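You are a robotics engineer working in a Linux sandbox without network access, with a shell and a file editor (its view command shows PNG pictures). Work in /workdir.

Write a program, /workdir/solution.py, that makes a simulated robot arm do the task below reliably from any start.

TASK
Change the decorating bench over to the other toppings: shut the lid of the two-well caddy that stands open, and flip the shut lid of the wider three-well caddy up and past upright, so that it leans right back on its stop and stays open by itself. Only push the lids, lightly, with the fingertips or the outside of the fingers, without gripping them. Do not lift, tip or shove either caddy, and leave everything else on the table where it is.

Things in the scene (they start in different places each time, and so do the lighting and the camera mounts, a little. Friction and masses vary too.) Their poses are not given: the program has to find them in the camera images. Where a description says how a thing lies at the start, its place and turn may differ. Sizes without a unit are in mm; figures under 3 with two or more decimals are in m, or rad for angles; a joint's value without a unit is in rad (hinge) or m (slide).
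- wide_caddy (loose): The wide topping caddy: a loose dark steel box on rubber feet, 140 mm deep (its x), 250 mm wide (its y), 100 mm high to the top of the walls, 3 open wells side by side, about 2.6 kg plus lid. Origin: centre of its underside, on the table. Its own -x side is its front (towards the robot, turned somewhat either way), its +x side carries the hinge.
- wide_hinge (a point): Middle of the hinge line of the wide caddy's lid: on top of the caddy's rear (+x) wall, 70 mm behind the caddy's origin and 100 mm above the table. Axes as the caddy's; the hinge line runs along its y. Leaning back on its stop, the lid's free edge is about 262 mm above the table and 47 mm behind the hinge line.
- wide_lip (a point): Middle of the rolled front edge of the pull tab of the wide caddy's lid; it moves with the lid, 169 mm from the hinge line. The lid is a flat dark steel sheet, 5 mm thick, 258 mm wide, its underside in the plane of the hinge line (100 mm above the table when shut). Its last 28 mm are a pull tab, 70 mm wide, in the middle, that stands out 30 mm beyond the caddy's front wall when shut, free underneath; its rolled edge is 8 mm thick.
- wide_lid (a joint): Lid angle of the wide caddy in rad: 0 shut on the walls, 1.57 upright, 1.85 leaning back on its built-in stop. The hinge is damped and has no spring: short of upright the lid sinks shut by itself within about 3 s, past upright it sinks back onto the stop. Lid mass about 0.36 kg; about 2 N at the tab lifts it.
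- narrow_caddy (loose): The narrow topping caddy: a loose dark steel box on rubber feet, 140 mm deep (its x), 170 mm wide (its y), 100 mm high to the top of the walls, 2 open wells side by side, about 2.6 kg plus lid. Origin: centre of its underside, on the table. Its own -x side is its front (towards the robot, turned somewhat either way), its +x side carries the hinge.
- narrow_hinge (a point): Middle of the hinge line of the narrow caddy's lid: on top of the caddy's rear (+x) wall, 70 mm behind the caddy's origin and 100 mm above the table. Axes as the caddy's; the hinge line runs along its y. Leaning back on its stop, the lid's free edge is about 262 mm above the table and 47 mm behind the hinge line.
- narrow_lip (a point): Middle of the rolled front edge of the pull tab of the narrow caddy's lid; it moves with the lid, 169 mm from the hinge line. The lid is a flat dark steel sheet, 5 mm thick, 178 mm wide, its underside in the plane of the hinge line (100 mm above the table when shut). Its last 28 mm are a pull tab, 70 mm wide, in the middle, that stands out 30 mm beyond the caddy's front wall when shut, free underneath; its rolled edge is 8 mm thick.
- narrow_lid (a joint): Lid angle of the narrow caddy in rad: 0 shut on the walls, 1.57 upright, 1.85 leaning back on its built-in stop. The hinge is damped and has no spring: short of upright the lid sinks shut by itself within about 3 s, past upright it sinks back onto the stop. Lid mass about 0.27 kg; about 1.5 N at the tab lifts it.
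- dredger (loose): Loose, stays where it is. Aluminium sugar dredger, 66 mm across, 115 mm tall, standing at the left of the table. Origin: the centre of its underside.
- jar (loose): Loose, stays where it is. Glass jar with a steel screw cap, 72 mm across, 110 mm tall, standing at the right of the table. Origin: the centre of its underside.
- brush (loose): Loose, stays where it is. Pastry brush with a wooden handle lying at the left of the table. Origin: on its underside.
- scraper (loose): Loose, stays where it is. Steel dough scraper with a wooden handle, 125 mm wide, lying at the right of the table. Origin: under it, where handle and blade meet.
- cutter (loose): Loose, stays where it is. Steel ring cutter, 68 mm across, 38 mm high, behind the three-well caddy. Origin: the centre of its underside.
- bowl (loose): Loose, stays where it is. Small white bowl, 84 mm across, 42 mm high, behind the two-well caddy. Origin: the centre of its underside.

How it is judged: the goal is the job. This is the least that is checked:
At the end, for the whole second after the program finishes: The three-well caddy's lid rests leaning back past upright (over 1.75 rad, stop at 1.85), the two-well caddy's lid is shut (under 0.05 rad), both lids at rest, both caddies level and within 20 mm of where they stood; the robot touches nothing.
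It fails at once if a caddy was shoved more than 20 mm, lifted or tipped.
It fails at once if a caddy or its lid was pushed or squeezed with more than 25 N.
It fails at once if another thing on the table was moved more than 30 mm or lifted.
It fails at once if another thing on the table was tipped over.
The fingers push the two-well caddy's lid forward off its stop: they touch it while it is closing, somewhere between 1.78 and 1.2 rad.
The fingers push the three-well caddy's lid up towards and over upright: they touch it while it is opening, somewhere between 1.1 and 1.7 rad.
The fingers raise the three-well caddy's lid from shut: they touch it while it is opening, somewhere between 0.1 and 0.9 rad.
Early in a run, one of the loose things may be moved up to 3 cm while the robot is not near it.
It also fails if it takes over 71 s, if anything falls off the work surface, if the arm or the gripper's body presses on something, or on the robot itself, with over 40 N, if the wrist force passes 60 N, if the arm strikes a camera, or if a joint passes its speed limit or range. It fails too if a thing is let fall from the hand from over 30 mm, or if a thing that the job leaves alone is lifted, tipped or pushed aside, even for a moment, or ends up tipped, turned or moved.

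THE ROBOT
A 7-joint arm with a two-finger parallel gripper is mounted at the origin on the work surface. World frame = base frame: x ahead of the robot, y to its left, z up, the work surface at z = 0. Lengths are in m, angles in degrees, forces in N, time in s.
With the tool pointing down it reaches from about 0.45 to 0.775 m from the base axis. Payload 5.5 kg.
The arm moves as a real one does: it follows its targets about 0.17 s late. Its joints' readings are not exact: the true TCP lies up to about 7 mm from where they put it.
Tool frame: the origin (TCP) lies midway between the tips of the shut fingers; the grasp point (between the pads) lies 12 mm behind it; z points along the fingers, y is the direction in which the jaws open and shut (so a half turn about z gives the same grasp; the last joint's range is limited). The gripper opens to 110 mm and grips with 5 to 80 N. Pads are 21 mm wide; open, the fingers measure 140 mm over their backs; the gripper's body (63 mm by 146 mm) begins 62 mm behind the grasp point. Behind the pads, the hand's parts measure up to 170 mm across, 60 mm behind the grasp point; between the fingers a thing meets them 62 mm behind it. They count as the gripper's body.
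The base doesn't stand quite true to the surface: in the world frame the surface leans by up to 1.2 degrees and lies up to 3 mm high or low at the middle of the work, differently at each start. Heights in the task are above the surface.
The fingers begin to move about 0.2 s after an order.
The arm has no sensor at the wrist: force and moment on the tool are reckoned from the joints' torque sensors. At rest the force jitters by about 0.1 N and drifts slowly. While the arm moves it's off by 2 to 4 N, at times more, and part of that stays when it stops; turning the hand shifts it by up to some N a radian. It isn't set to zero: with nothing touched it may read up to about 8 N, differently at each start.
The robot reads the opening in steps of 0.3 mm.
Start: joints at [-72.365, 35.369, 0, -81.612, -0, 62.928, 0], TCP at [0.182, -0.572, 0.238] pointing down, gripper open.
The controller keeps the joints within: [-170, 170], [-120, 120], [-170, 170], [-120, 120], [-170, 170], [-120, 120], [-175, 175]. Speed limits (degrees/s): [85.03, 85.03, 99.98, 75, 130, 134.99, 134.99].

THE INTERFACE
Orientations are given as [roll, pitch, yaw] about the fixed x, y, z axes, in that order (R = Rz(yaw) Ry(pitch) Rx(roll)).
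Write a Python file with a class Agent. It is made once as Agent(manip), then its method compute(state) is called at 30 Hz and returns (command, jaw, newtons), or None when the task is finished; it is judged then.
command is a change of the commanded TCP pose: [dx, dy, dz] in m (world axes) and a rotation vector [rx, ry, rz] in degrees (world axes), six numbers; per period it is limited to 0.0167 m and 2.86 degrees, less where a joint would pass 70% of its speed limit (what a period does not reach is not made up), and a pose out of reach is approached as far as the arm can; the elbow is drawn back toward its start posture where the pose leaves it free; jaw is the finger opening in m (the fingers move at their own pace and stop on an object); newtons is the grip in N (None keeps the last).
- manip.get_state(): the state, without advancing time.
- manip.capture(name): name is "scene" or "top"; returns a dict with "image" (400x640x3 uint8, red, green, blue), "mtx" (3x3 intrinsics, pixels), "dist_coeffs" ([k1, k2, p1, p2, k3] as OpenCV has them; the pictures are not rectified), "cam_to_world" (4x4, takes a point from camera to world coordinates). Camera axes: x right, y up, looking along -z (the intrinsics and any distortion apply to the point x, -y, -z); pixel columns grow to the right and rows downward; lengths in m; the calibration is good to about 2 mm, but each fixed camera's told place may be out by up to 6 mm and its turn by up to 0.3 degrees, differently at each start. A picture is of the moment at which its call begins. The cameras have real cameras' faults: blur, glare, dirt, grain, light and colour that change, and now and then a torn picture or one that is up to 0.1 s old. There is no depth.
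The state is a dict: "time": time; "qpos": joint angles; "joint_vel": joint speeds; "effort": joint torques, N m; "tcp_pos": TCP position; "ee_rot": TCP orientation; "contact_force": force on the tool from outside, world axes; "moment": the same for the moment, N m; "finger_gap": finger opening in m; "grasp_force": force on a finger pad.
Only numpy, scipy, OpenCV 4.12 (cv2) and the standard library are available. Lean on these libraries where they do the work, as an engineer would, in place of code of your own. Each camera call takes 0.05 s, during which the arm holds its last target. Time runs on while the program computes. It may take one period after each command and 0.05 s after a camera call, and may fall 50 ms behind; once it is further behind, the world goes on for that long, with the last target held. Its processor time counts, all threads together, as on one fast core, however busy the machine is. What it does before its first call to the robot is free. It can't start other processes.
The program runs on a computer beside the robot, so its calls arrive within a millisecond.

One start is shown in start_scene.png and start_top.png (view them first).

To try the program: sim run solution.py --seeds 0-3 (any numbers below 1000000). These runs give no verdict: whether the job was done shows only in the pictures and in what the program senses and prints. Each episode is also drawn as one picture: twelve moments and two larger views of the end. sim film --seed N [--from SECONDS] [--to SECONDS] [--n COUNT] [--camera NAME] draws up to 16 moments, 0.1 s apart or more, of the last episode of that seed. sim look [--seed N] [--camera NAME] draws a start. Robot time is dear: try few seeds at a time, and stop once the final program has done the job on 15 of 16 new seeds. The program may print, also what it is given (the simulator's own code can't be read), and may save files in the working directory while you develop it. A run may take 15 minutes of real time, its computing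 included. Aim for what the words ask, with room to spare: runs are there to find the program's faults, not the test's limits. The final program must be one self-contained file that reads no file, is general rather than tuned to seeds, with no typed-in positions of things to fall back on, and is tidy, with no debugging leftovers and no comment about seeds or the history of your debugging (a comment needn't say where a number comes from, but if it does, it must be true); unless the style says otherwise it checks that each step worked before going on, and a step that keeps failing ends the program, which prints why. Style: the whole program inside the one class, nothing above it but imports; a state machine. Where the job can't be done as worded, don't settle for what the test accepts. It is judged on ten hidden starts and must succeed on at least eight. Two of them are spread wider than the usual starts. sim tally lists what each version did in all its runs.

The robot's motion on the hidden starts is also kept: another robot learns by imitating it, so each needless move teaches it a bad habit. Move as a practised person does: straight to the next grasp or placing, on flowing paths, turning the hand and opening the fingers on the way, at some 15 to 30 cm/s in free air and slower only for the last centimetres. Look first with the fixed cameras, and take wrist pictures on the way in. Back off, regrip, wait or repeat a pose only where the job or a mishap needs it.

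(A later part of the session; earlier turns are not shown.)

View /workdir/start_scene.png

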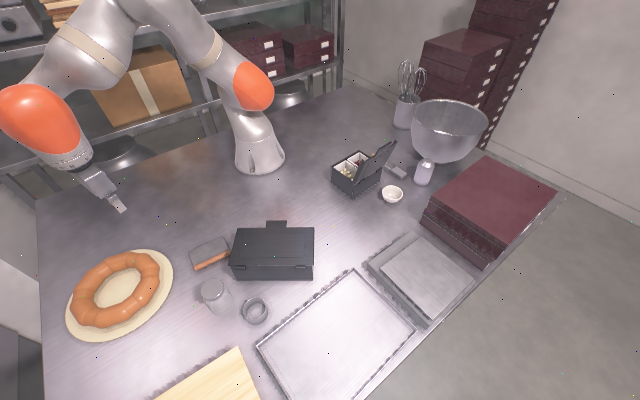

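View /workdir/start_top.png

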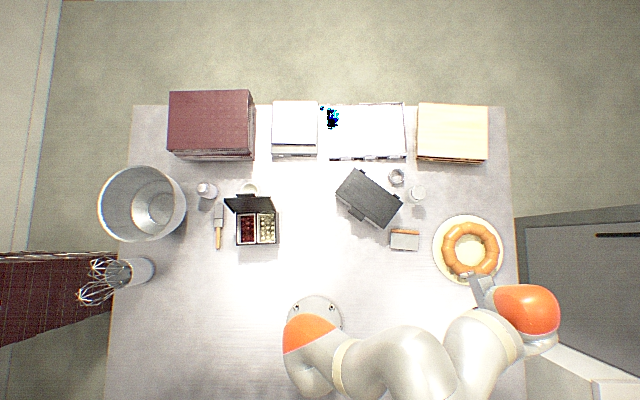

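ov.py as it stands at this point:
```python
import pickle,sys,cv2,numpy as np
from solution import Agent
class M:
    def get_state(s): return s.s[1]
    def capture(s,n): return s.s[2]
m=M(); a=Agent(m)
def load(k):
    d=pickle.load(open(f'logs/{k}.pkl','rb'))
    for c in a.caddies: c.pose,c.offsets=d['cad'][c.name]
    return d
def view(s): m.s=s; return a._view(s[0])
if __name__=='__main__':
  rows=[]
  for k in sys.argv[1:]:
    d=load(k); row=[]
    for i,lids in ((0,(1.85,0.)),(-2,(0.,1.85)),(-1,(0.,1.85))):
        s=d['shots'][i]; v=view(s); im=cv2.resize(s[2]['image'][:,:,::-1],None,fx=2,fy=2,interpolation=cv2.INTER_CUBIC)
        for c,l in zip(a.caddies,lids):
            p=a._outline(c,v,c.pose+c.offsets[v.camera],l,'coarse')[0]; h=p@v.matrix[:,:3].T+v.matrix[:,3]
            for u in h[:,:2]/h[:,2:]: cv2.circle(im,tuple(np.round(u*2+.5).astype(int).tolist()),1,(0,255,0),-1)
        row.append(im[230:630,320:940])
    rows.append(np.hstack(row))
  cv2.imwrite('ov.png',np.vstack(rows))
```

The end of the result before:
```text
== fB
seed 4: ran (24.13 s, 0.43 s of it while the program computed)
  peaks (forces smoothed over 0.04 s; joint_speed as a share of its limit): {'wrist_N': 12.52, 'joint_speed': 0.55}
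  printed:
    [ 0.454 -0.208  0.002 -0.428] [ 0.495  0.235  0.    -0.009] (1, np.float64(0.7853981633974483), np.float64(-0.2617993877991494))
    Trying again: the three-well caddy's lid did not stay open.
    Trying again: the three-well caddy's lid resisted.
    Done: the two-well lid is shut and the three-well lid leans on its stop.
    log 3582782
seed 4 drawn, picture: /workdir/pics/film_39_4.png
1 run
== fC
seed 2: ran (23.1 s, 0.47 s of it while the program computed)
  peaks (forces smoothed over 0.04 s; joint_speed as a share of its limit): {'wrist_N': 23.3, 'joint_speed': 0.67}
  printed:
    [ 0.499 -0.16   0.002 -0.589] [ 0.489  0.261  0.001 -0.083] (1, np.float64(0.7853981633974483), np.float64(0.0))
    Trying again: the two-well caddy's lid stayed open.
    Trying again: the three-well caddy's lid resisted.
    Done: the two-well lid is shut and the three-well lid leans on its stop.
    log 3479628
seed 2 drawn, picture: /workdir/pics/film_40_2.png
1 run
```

```bash
cd /workdir; cat > w.py <<'E'
from ov import *
from scipy.spatial.transform import Rotation as Ro
np.set_printoptions(precision=1,suppress=True)
for k in ('3479628','fC'):
    d=load(k); T=a._turn(a.wide.pose[3]); i=[l[2] for l in d['log']].index('_recover')
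    for s,*_ in d['log'][i-3:i+4]: print(k,1e3*(s['tcp_pos']+Ro.from_euler('xyz',s['ee_rot'],degrees=True).apply([-.0105,-.015,0])-a.wide.pose[:3])@T,s['contact_force']@T)
E
python3 w.py; awk 'length>100' solution.py; sed -n 1,340p solution.py
```

```text
3479628 [-82.3  21.1  55.6] [-0.5  0.7 -4.1]
3479628 [-79.2  21.1  55. ] [ 0.9 -0.3 -4.7]
3479628 [-76.4  21.   54.6] [-0.8  0.3 -4.8]
3479628 [-73.9  21.   54.4] [-33.5   0.9   6.3]
3479628 [-72.4  21.2  54.3] [-26.9   1.7   8. ]
3479628 [-71.2  21.3  54.4] [-14.5   3.4  -0.5]
3479628 [-71.1  21.3  54.5] [-4.2  3.4 -5.4]
fC [-72.1  19.2  55.7] [-2.2  0.1 -1.1]
fC [-69.8  19.2  55.7] [-1.3  0.2 -1.4]
fC [-67.8  19.1  56. ] [-2.7 -0.4 -1. ]
fC [-66.8  19.2  56.2] [-12.7   0.8  -9.8]
fC [-65.9  19.4  56.8] [-12.7   1.7 -11.8]
fC [-65.2  19.5  57.7] [-10.5   2.   -7.1]
fC [-65.1  19.4  57.8] [-10.5   1.7  -6.8]
import itertools
from bisect import bisect
from collections import deque
from types import SimpleNamespace

import cv2
import numpy as np
from scipy.interpolate import BPoly
from scipy.spatial.transform import Rotation


class Agent:
    """Shuts the narrow caddy's lid, then flips the wide caddy's lid open.

    The caddies are found by fitting their outlines to both cameras' pictures.
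    The shut fingers draw the open lid forward past upright, then slide under
    the other lid's tab and carry it over. That tab is too near the base to be
    reached head-on, so the hand comes at it slantwise, along the front wall.

    States: survey, then reach -> glance -> confirm -> push -> leave for each
    lid, then inspect; recover follows a push that met too much force. A state
    runs when the motion queued before it is used up, and returns the next
    state, or None to end the program.

    A caddy's pose is [x, y, z, yaw]. A hand pose is the TCP position followed
    by a rotation vector from the attitude DOWN. Units are m, rad, s and N.
    """

    # The caddies, in their own frames.
    HINGE = np.array([0.070, 0.0, 0.100])
    UPRIGHT, STOP = 1.57, 1.85
    LID_ANGLES = np.linspace(0.0, STOP, 11)

    # The robot.
    PERIOD = 1 / 30
    DOWN = Rotation.from_euler("y", np.pi)
    SHOULDER = np.array([0.0, 0.0, 0.36])
    UPPER_ARM = 0.42
    WRIST = np.array([0.0, 0.0, -0.283])  # in the tool frame
    SPAN = (0.419, 0.79)  # usable distances from shoulder to wrist

    # Motion.
    FREE_SPEED, PUSH_SPEED, NEAR_SPEED, TOUCH_SPEED = 0.28, 0.17, 0.12, 0.07
    WRIST_SPEED, TURN_SPEED = 0.32, 0.9
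    FORCE_LIMIT = 12.0
    TRIM_STEP = 0.009
    TRIES = 3

    # Vision. Each level: blur (pixels), gradient that counts half, outline spacing.
    LEVELS = {"coarse": (1.5, 0.03, 0.02), "fine": (0.7, 0.12, 0.008)}
    CAMERAS = ("top", "scene")
    GOOD_FIT = 0.42

    def __init__(self, manip):
        cv2.setNumThreads(1)
        self.manip = manip
        self.narrow = self._caddy("two-well", 0.170, self.STOP, self._shutting_stroke)
        self.wide = self._caddy("three-well", 0.250, 0.0, self._opening_stroke)
        self.caddies = (self.narrow, self.wide)
        self.target = self.narrow
        self.hand_points, self.hand_radii = self._hand_model()
        self.stance = None  # side, tilt and twist of the hand at the wide caddy
        self.stroke = self.last_stretch = self.first_views = self.top_view = None
        self.failed_looks = 0
        self.sightings = []  # lid angles seen since the last push
        self.queue = deque()
        self.weights = np.hanning(15)[1:-1]
        self.window = deque(maxlen=len(self.weights))
        self.sent = self.rest_force = self.robot = None
        self.trail = None  # poses sent during the present push
        self.snag = None  # height and force at which a push was broken off
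        self.state = self._survey

    def compute(self, state):
        self.robot = state
        if self.sent is None:
            self._hold_here()
        self._watch_force()
        while not self.queue:
            self.state = self.state()
            if self.state is None:
                return None
        return self._next_command(), 0.0, 20.0

    # ---------------------------------------------------------------- states

    def _survey(self):
        """Find both caddies before the arm moves."""
        views = [self._view(camera, frames=3) for camera in self.CAMERAS]
        pairs = itertools.product(*(self._candidates(caddy, views) for caddy in self.caddies))
        apart = [(a, b) for a, b in pairs if np.linalg.norm(a.poses[0][:2] - b.poses[0][:2]) > 0.17]
        if apart:
            best = max(apart, key=lambda pair: pair[0].score + pair[1].score)
            for caddy, candidate in zip(self.caddies, best):
                self._place(caddy, views, candidate.poses)
            self.first_views = views
            self.stance = self._best_stance()
            return self._reach
        self.failed_looks += 1
        if self.failed_looks == self.TRIES:
            print("Stopped: the caddies were not found in the pictures.")
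            return None
        self._wait(0.5)
        return self._survey

    def _reach(self):
        """Travel towards the target's lid, keeping the last stretch back for a fresh look."""
        self.stroke = self.target.plan()
        way = self._transit(self.window[-1], self.stroke)
        self.queue.extend(way[:-24])
        self.last_stretch = way[-24:]
        return self._glance

    def _glance(self):
        """Take the top picture a little ahead of the other, so that the arm keeps moving."""
        self.top_view = self._view("top")
        self.queue.extend(self.last_stretch[:-16])
        self.last_stretch = self.last_stretch[-16:]
        return self._confirm

    def _confirm(self):
        """Check the step before, and adapt the approach if a caddy has been moved."""
        views = [self.top_view, self._view("scene")]
        if self.target is self.wide and self._see_lid(self.narrow, views) > self.UPRIGHT:
            return self._retry(self.narrow, "stayed open", self._deeper(self.narrow))
        if self.target is self.narrow and self._follow(self.wide, views):
            self.stance = self._best_stance()
        if self._follow(self.target, views):
            old_start, self.stroke = self.stroke[0], self.target.plan()
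            share = np.minimum(np.linspace(0, 1.6, len(self.last_stretch) + 1)[1:, None], 1)
            self.last_stretch = self.last_stretch + share * (self.stroke[0] - old_start)
        self.queue.extend(self.last_stretch)
        return self._push

    def _push(self):
        """Move the target's lid past upright; it sinks the rest of the way by itself."""
        self.trail = [self.sent]
        self.sightings = []
        self.queue.extend(self.stroke[1:])
        return self._leave

    def _leave(self):
        """Go on to the wide caddy if it is still to be opened, or else let the lids settle."""
        self.trail = None
        if self.target is self.narrow and self.wide.lid < self.UPRIGHT:
            self.narrow.lid = self.LID_ANGLES[4]  # on its way down as the hand leaves
            self.target = self.wide
            return self._reach
        self._wait(0.6)
        return self._inspect

    def _inspect(self):
        """Judge the lids once two looks running show both at an end of their travel."""
        views = [self._view(camera) for camera in self.CAMERAS]
        lids = [self._see_lid(caddy, views) for caddy in self.caddies]
        settled = self.sightings[-1:] == [lids] and set(lids) <= {0.0, self.STOP}
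        self.sightings.append(lids)
        if not settled and len(self.sightings) < 8:
            self._wait(0.35)
            return self._inspect
        if self.narrow.lid > self.UPRIGHT:
            return self._retry(self.narrow, "stayed open", self._deeper(self.narrow))
        if self.wide.lid == 0.0:
            return self._retry(self.wide, "did not stay open", self._deeper(self.wide))
        if settled:
            print("Done: the two-well lid is shut and the three-well lid leans on its stop.")
        else:
            print(f"Stopped: the lids were not seen to settle; last at {np.round(lids, 2)} rad.")
        return None

    def _recover(self):
        """After backing out of a push, go on if the lid went over all the same, or else re-aim.

        A snag below the tabs' height means that the hand was too close to something;
        one higher up, that the fingertips caught only the very edge of the lid.
        """
        self._hold_here()
        views = [self._view(camera) for camera in self.CAMERAS]
        is_open = self._see_lid(self.target, views) > self.UPRIGHT
        if is_open == (self.target is self.wide):
            return self._leave
        height, force = self.snag
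        away = np.r_[force[:2], max(force[2], 0.0)] / np.linalg.norm(force)
        low = height - self.target.pose[2] < 0.085
        return self._retry(self.target, "resisted", away if low else self._deeper(self.target))

    def _retry(self, caddy, why, direction):
        """Have another go at a lid with the aim shifted in a direction, or give up."""
        caddy.failures += 1
        if caddy.failures == self.TRIES:
            print(f"Stopped after {self.TRIES} tries: the {caddy.name} caddy's lid {why}.")
            return None
        print(f"Trying again: the {caddy.name} caddy's lid {why}.")
        caddy.trim += self.TRIM_STEP * direction
        self.target = caddy
        return self._reach

    def _deeper(self, caddy):
        """The direction that gives the fingers more overlap with a caddy's tab."""
        return self._turn(caddy.pose[3]) @ ([1, 0, 0] if caddy is self.wide else [0, 0, -1])

    # --------------------------------------------------------- driving the arm

    def _hold_here(self):
        attitude = Rotation.from_euler("xyz", self.robot["ee_rot"], degrees=True)
        self.sent = self._poses(self.robot["tcp_pos"], attitude)
        self.window.extend([self.sent] * self.window.maxlen)
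        self.rest_force = np.array(self.robot["contact_force"])

    def _wait(self, seconds):
        pose = self.queue[-1] if self.queue else self.window[-1]
        self.queue.extend([pose] * round(seconds / self.PERIOD))

    def _next_command(self):
        """Step to a moving average of the queued poses, which rounds corners and speed changes."""
        self.window.append(self.queue.popleft())
        step = np.average(self.window, axis=0, weights=self.weights) - self.sent
        step /= max(1.0, np.linalg.norm(step[:3]) / 0.011, np.linalg.norm(step[3:]) / 0.04)
        before, self.sent = self.sent, self.sent + step
        if self.trail:
            self.trail.append(self.sent)
        turn = self._attitudes(self.sent) * self._attitudes(before).inv()
        return np.r_[step[:3], turn.as_rotvec(degrees=True)]

    def _watch_force(self):
        """Back out of a push that meets far more force than a lid takes."""
        force = self.robot["contact_force"] - self.rest_force
        self.rest_force += 0.02 * force
        if self.trail and np.linalg.norm(force) > self.FORCE_LIMIT:
            self.snag = self.robot["tcp_pos"][2], force
            self.queue = deque(reversed(self.trail[:-6] or self.trail[:1]))  # the arm lags
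            self.window.extend([self.queue[0]] * self.window.maxlen)
            self._wait(1.0)
            self.trail = None
            self.state = self._recover

    # ---------------------------------------------------------------- planning

    def _shutting_stroke(self):
        """Come down behind the narrow lid's tab and draw it forward along its arc."""
        angles = np.linspace(self.STOP + 0.17, 1.25, 20)
        tips = self._arc(angles, 0.169) + [0.016, 0.0, -0.026]
        speeds = np.interp(angles - self.STOP, [-0.25, 0.0, 0.17],
                           [self.PUSH_SPEED, self.TOUCH_SPEED, self.NEAR_SPEED])
        for tilt in np.radians(np.arange(0, 31, 5)):
            attitude = Rotation.from_euler("y", -tilt) * self.DOWN
            poses = self._to_world(self.narrow, tips + [0.026 * np.tan(tilt), 0, 0], attitude)
            if self._spans(poses).max() < self.SPAN[1] - 0.035:
                break
        return self._timed(poses, speeds)

    def _opening_stroke(self, stance=None):
        """Slide the fingertips under the wide lid's tab, carry it past upright and draw back.

        The path is that of the fingertips' corner nearest the caddy. It is all
        the way in well below the tab and rises leaning slightly outwards, so
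        that the sloping finger cannot wedge against the tab's edge. The hand
        is swung round towards the caddy's end only as far as the elbow needs;
        swung far, it keeps a little higher and further out to give its body room.
        """
        side, tilt, twist = stance or self.stance
        angles = np.linspace(0.0, 1.77, 30)
        from_end = np.minimum(angles, angles[::-1])
        lifting = np.interp(from_end, [0.05, 0.35], [self.TOUCH_SPEED, self.PUSH_SPEED])
        speeds = np.r_[[self.NEAR_SPEED] * 2, self.TOUCH_SPEED / 2, lifting, self.NEAR_SPEED]
        risen = np.r_[0, 0, 0, np.interp(angles, [0.3, 1.5], [0, 1]), 1]

        def path(swing):
            far = np.interp(np.degrees(swing), [64, 80], [0, 1])
            out, low = 0.004 * far, 0.069 - 0.016 / np.tan(tilt) + 0.006 * far
            entry = [[-0.130, 0, low + 0.008], [-0.086 - out, 0, low], [-0.081 - out, 0, low]]
            arc = self._arc(angles, np.interp(angles, [0.5, 1.3], [0.154 + out, 0.138]))
            corners = np.vstack([entry, arc, arc[-1] + [-0.05, 0, 0.01]]) + [0, 0.019 * side, 0]
            swings = swing + risen * (min(swing, np.radians(50)) - swing)
            attitudes = self._slanted(side * swings, tilt, side * twist)
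            tips = corners - attitudes.apply([-0.0105, -0.015 * side, 0.0])
            return self._to_world(self.wide, tips, attitudes)

        choices = np.radians(np.arange(34, 91))
        least = bisect(choices[:-1], self.SPAN[0], key=lambda swing: self._spans(path(swing)).min())
        return self._timed(path(choices[least]), speeds)

    def _slanted(self, swings, tilt, twist):
        """Attitudes tilted from the vertical and swung round from head-on to a caddy's front.

        The gripper's flat side faces the wall; the twist turns its lower end away from it.
        """
        roll = np.arctan(np.sin(swings) * np.tan(tilt))
        pitch = np.arcsin(np.cos(swings) * np.sin(tilt))
        angles = np.c_[-roll, -pitch, np.full_like(roll, twist)]
        return Rotation.from_euler("XYZ", angles) * self.DOWN

    def _best_stance(self):
        """The side, tilt and twist that leave the hand room at the wide caddy; among those
        that do, the one with the flattest fingers, the least twist and the least travel."""
        towards = (self.narrow.pose - self.wide.pose)[:3] @ self._turn(self.wide.pose[3])[:, 1]
        flat_tools = [(self.wide.pose[:3], np.eye(3), np.array([1.0, 1.0, 0.028]))]

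        def merit(stance):
            side, tilt, twist = stance
            poses = self._opening_stroke(stance)[:40:3]
            to_wide = self._clearance(poses, self._boxes(self.wide, 0.0), fingers=False).min()
            to_tools = self._clearance(poses, flat_tools, fingers=False).min()
            to_narrow = self._clearance(poses, self._boxes(self.narrow, 0.0)).min()
            unreached = max(self.SPAN[0] - self._spans(poses).min(), 0.0)
            room = min(to_wide, to_tools, 0.7 * to_narrow, 0.02) - unreached
            return room + 0.015 * tilt - 0.005 * abs(twist) + 0.002 * (side * towards > 0)

        tilts, twists = np.radians([35, 40, 45]), np.radians([-15, 0, 15, 30, 50, 70])
        return max(itertools.product((-1, 1), tilts, twists), key=merit)

    def _transit(self, start, stroke):
        """The least bowed curve into a stroke that stays within reach and clear of the caddies.

        The wrist's path is bowed from a straight line towards an arc round the base, and upwards.
        """
        end = stroke[0]
        share = np.linspace(0, 1, 40)
        progress, hump, late = BPoly(np.array(
            [[0, 0.25, 0.6, 1, 1], [0, 0.7, 1, 1, 0], [0, 0, 0, 1, 0]]).T[:, None], [0, 1])(share).T
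        wrists = self._wrists(np.array([start, end]))
        line = wrists[0] + np.outer(progress, wrists[1] - wrists[0])
        first, last = wrists[:, 0] + 1j * wrists[:, 1]
        swept = first * (last / first) ** progress
        arc = np.c_[swept.real, swept.imag, line[:, 2]]

        direct = start + np.outer(progress, end - start)
        heading = stroke[1, :2] - end[:2]
        lead_in = np.r_[-heading / np.linalg.norm(heading), 1.0]
        lead_in *= min(np.linalg.norm(end[:3] - start[:3]) / 4, 0.04)
        direct[:, :3] += line - self._wrists(direct) + np.outer(late, lead_in)

        boxes = [box for caddy in self.caddies for box in self._boxes(caddy, caddy.lid)]
        ends = np.minimum(self._clearance(np.array([start, end]), boxes) - 0.003, 0.04)
        room = np.interp(share, [0, 0.15, 0.7, 0.9], [ends[0], 0.04, 0.04, ends[1]])
        options = []
        bows = itertools.product(np.linspace(0, 1.25, 6), np.linspace(0, 0.15, 7))
        for bow, rise in sorted(bows, key=lambda pair: pair[0] + 8 * pair[1]):
            poses = direct.copy()
            poses[:, :3] += bow * (arc - line) + np.outer(hump, [0, 0, rise])
```

```bash
cd /workdir; sim run solution.py --seeds 100-107 | sed 's/(forces.*limit)//'
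```

```text
seed 100: ran (13.37 s, 0.43 s of it while the program computed)
  peaks : {'wrist_N': 4.92, 'joint_speed': 0.48}
  printed:
    Done: the two-well lid is shut and the three-well lid leans on its stop.
seed 101: ran (13.77 s, 0.4 s of it while the program computed)
  peaks : {'wrist_N': 4.72, 'joint_speed': 0.55}
  printed:
    Done: the two-well lid is shut and the three-well lid leans on its stop.
seed 102: ran (13.57 s, 0.44 s of it while the program computed)
  peaks : {'wrist_N': 4.12, 'joint_speed': 0.53}
  printed:
    Done: the two-well lid is shut and the three-well lid leans on its stop.
seed 103: ran (13.13 s, 0.4 s of it while the program computed)
  peaks : {'wrist_N': 4.86, 'joint_speed': 0.63}
  printed:
    Done: the two-well lid is shut and the three-well lid leans on its stop.
seed 104: ran (13.12 s, 0.42 s of it while the program computed)
  peaks : {'wrist_N': 6.11, 'joint_speed': 0.52}
  printed:
    Done: the two-well lid is shut and the three-well lid leans on its stop.
seed 105: ran (13.54 s, 0.41 s of it while the program computed)
  peaks : {'wrist_N': 4.36, 'joint_speed': 0.57}
  printed:
    Done: the two-well lid is shut and the three-well lid leans on its stop.
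seed 106: ran (13.84 s, 0.47 s of it while the program computed)
  peaks : {'wrist_N': 5.47, 'joint_speed': 0.64}
  printed:
    Done: the two-well lid is shut and the three-well lid leans on its stop.
seed 107: ran (13.21 s, 0.41 s of it while the program computed)
  peaks : {'wrist_N': 3.58, 'joint_speed': 0.6}
  printed:
    Done: the two-well lid is shut and the three-well lid leans on its stop.
seed 100 drawn, picture: /workdir/pics/film_48_100.png
seed 101 drawn, picture: /workdir/pics/film_48_101.png
seed 102 drawn, picture: /workdir/pics/film_48_102.png
seed 103 drawn, picture: /workdir/pics/film_48_103.png
seed 104 drawn, picture: /workdir/pics/film_48_104.png
seed 105 drawn, picture: /workdir/pics/film_48_105.png
seed 106 drawn, picture: /workdir/pics/film_48_106.png
seed 107 drawn, picture: /workdir/pics/film_48_107.png
8 run
```

```bash
cd /workdir; sim run solution.py --seeds 108-115 | sed 's/(forces.*limit)//' | grep -v drawn; sim tally; python3 -c "
import cv2,glob,numpy as np
for j in (0,1):
    T=[]
    for s in range(100+8*j,108+8*j):
        im=cv2.imread(glob.glob(f'pics/film_*_{s}.png')[0])
        a=cv2.resize(im[0:225,0:300],None,fx=2,fy=2)[90:350,140:480]
        t=np.hstack([a,im[765:1025,740:1080],im[800:1060,130:450]]); cv2.putText(t,str(s),(5,20),0,.7,(0,255,255),2); T.append(t)
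    cv2.imwrite(f'end{j}.png',np.vstack([np.hstack(T[i:i+2]) for i in range(0,8,2)]))"
```

View /workdir/end0.png

View /workdir/end1.png

```text
seed 108: ran (13.02 s, 0.42 s of it while the program computed)
  peaks : {'wrist_N': 4.66, 'joint_speed': 0.65}
  printed:
    Done: the two-well lid is shut and the three-well lid leans on its stop.
seed 109: ran (13.74 s, 0.41 s of it while the program computed)
  peaks : {'wrist_N': 4.63, 'joint_speed': 0.54}
  printed:
    Done: the two-well lid is shut and the three-well lid leans on its stop.
seed 110: ran (13.77 s, 0.47 s of it while the program computed)
  peaks : {'wrist_N': 6.53, 'joint_speed': 0.43}
  printed:
    Done: the two-well lid is shut and the three-well lid leans on its stop.
seed 111: ran (13.78 s, 0.42 s of it while the program computed)
  peaks : {'wrist_N': 4.36, 'joint_speed': 0.58}
  printed:
    Done: the two-well lid is shut and the three-well lid leans on its stop.
seed 112: ran (13.45 s, 0.42 s of it while the program computed)
  peaks : {'wrist_N': 4.33, 'joint_speed': 0.51}
  printed:
    Done: the two-well lid is shut and the three-well lid leans on its stop.
seed 113: ran (13.02 s, 0.46 s of it while the program computed)
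  peaks : {'wrist_N': 4.54, 'joint_speed': 0.57}
  printed:
    Done: the two-well lid is shut and the three-well lid leans on its stop.
seed 114: ran (15.03 s, 0.47 s of it while the program computed)
  peaks : {'wrist_N': 5.72, 'joint_speed': 0.49}
  printed:
    Done: the two-well lid is shut and the three-well lid leans on its stop.
seed 115: ran (14.02 s, 0.35 s of it while the program computed)
  peaks : {'wrist_N': 4.49, 'joint_speed': 0.41}
  printed:
    Done: the two-well lid is shut and the three-well lid leans on its stop.
8 run
versions 1-1: 8 runs
version 2, dev.py: 1 runs, on seeds 0; peak wrist force 3 N, highest fall 0 mm, largest shift of a thing to be left alone 0 mm
version 3, dev.py: 4 runs, on seeds 1,3,5,7; peak wrist force 7 N, highest fall 0 mm, largest shift of a thing to be left alone 0 mm
version 4, grab.py: 16 runs, on seeds 20-35; peak wrist force 0 N, highest fall 0 mm, largest shift of a thing to be left alone 0 mm
version 5, dev.py: 4 runs, on seeds 3,5-7; peak wrist force 5 N, highest fall 0 mm, largest shift of a thing to be left alone 0 mm
version 6, fA.py: 1 runs, on seeds 6; peak wrist force 4 N, highest fall 0 mm, largest shift of a thing to be left alone 0 mm
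version 7, fB.py: 1 runs, on seeds 4; peak wrist force 13 N, highest fall 0 mm, largest shift of a thing to be left alone 0 mm
version 8, fC.py: 1 runs, on seeds 4; peak wrist force 13 N, highest fall 0 mm, largest shift of a thing to be left alone 3 mm
version 9, fD.py: 1 runs, on seeds 2; peak wrist force 4 N, highest fall 0 mm, largest shift of a thing to be left alone 0 mm
version 10, fB.py: 1 runs, on seeds 4; peak wrist force 13 N, highest fall 0 mm, largest shift of a thing to be left alone 0 mm
version 11, fB.py: 1 runs, on seeds 4; peak wrist force 12 N, highest fall 0 mm, largest shift of a thing to be left alone 0 mm
version 12, fC.py: 1 runs, on seeds 2; peak wrist force 23 N, highest fall 0 mm, largest shift of a thing to be left alone 4 mm
version 13, solution.py as it stands: 16 runs, on seeds 100-115; peak wrist force 6 N, highest fall 0 mm, largest shift of a thing to be left alone 0 mm
```

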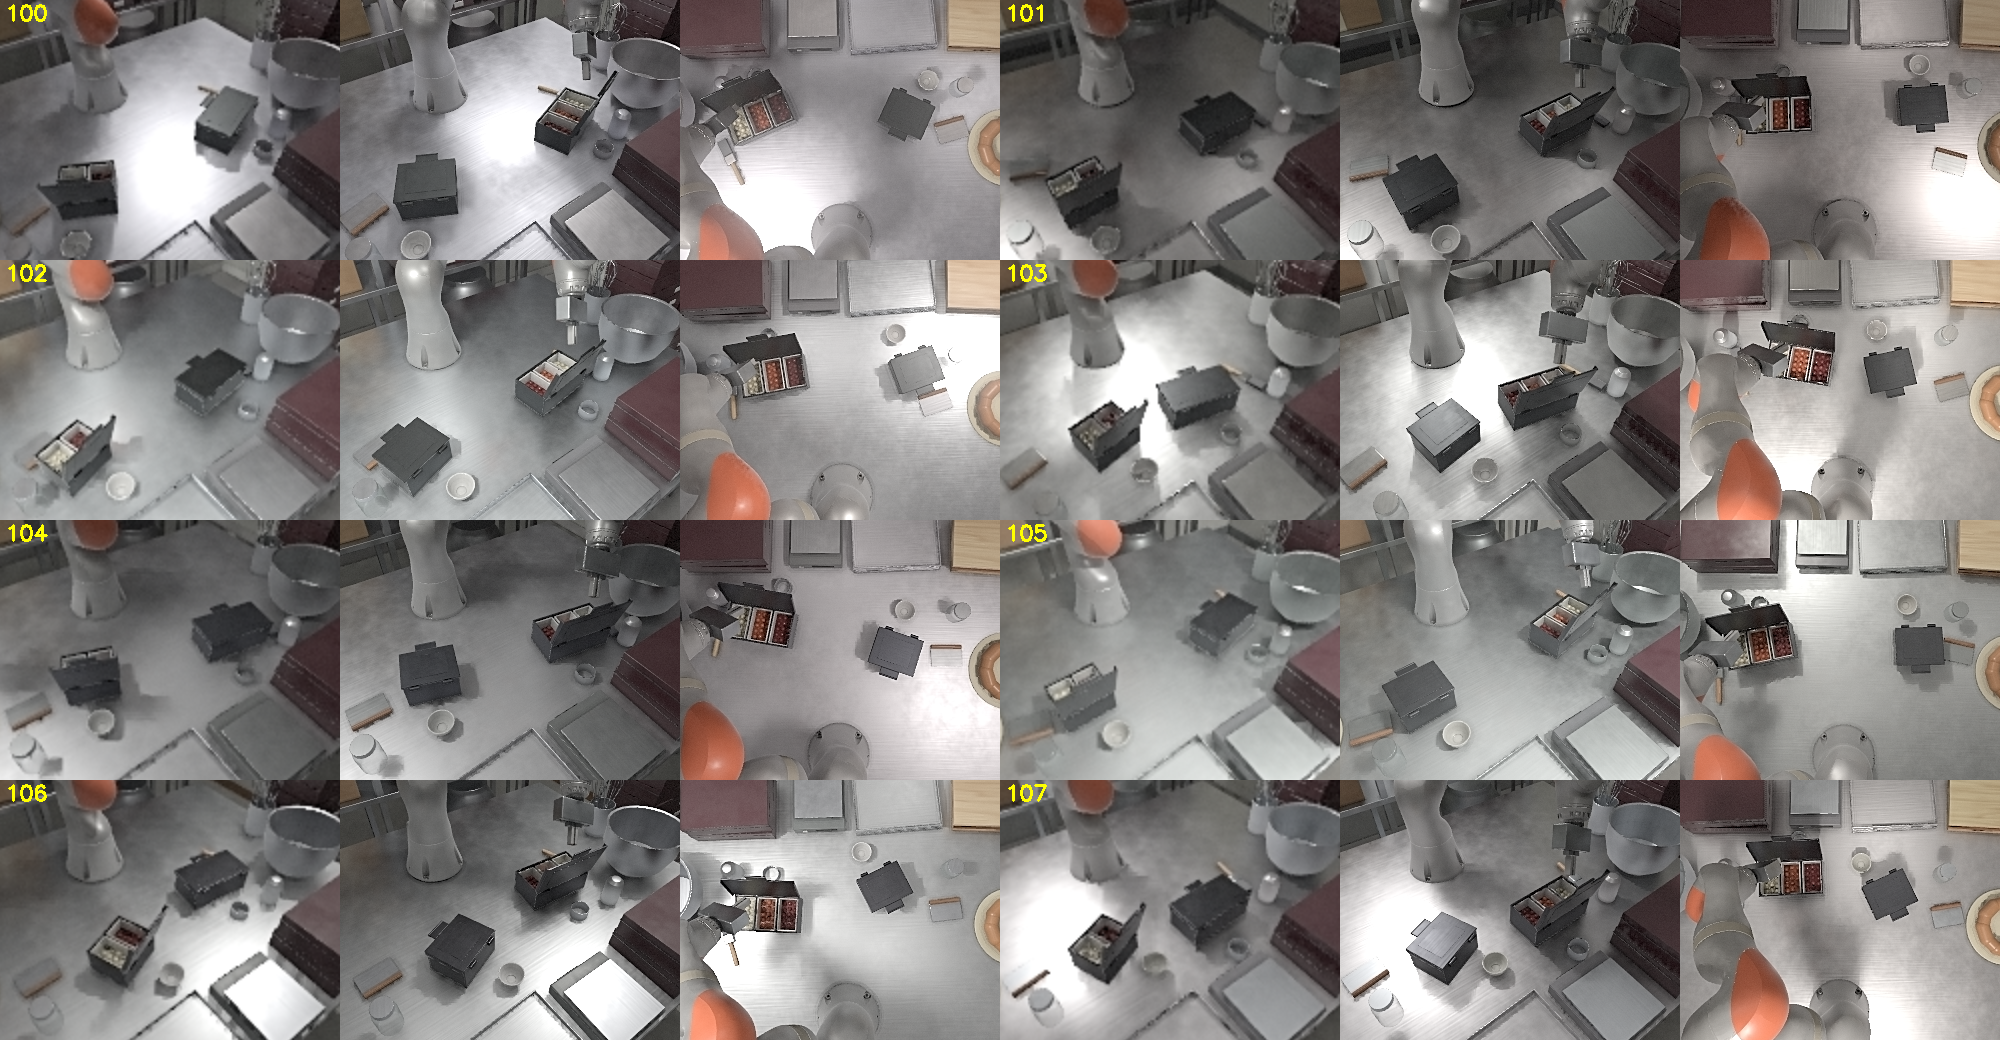

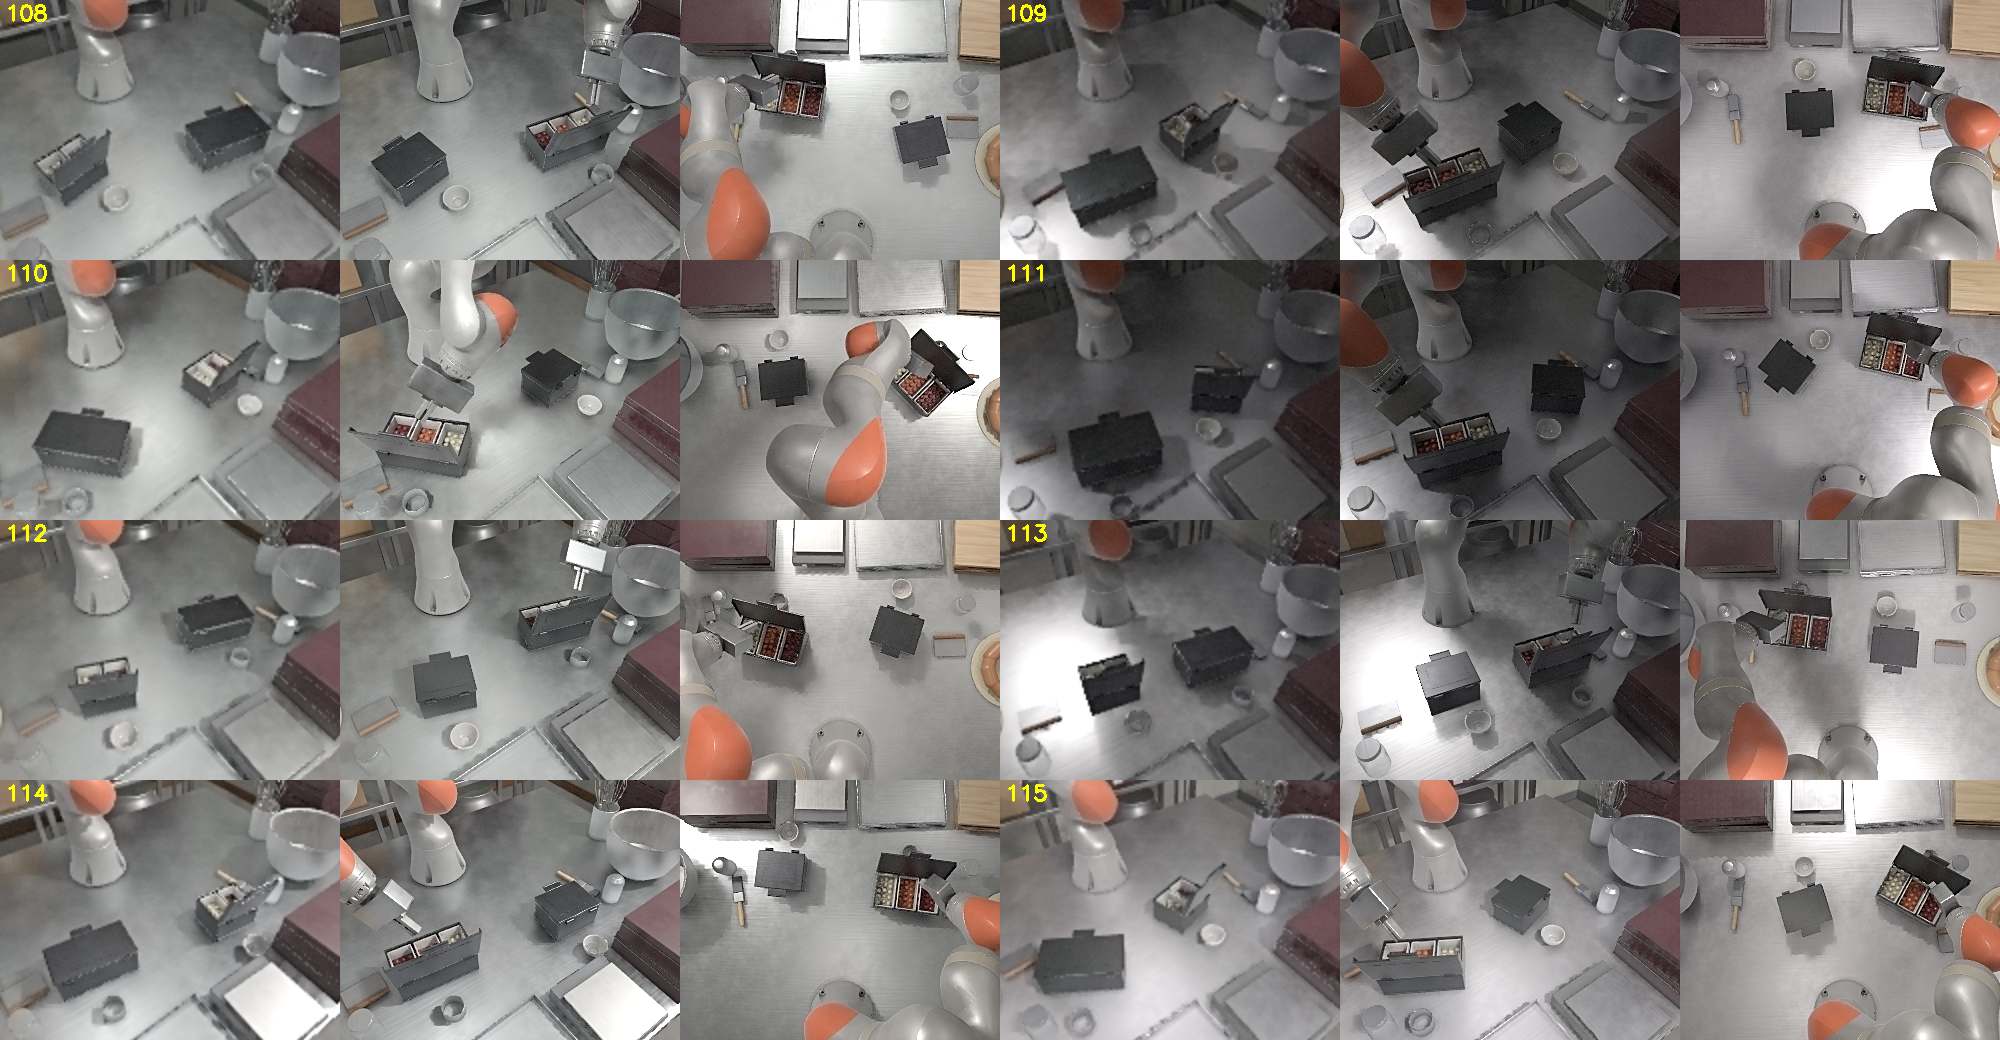

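```bash
cd /workdir; mkdir -p scratch; for f in *.py *.png data logs __pycache__; do case $f in solution.py|start_*.png) ;; *) [ -e $f ] && mv $f scratch/;; esac; done; ls; sim tally | tail -1
```

```text
pics
scratch
solution.py
start_scene.png
start_top.png
version 13, solution.py as it stands: 16 runs, on seeds 100-115; peak wrist force 6 N, highest fall 0 mm, largest shift of a thing to be left alone 0 mm
```

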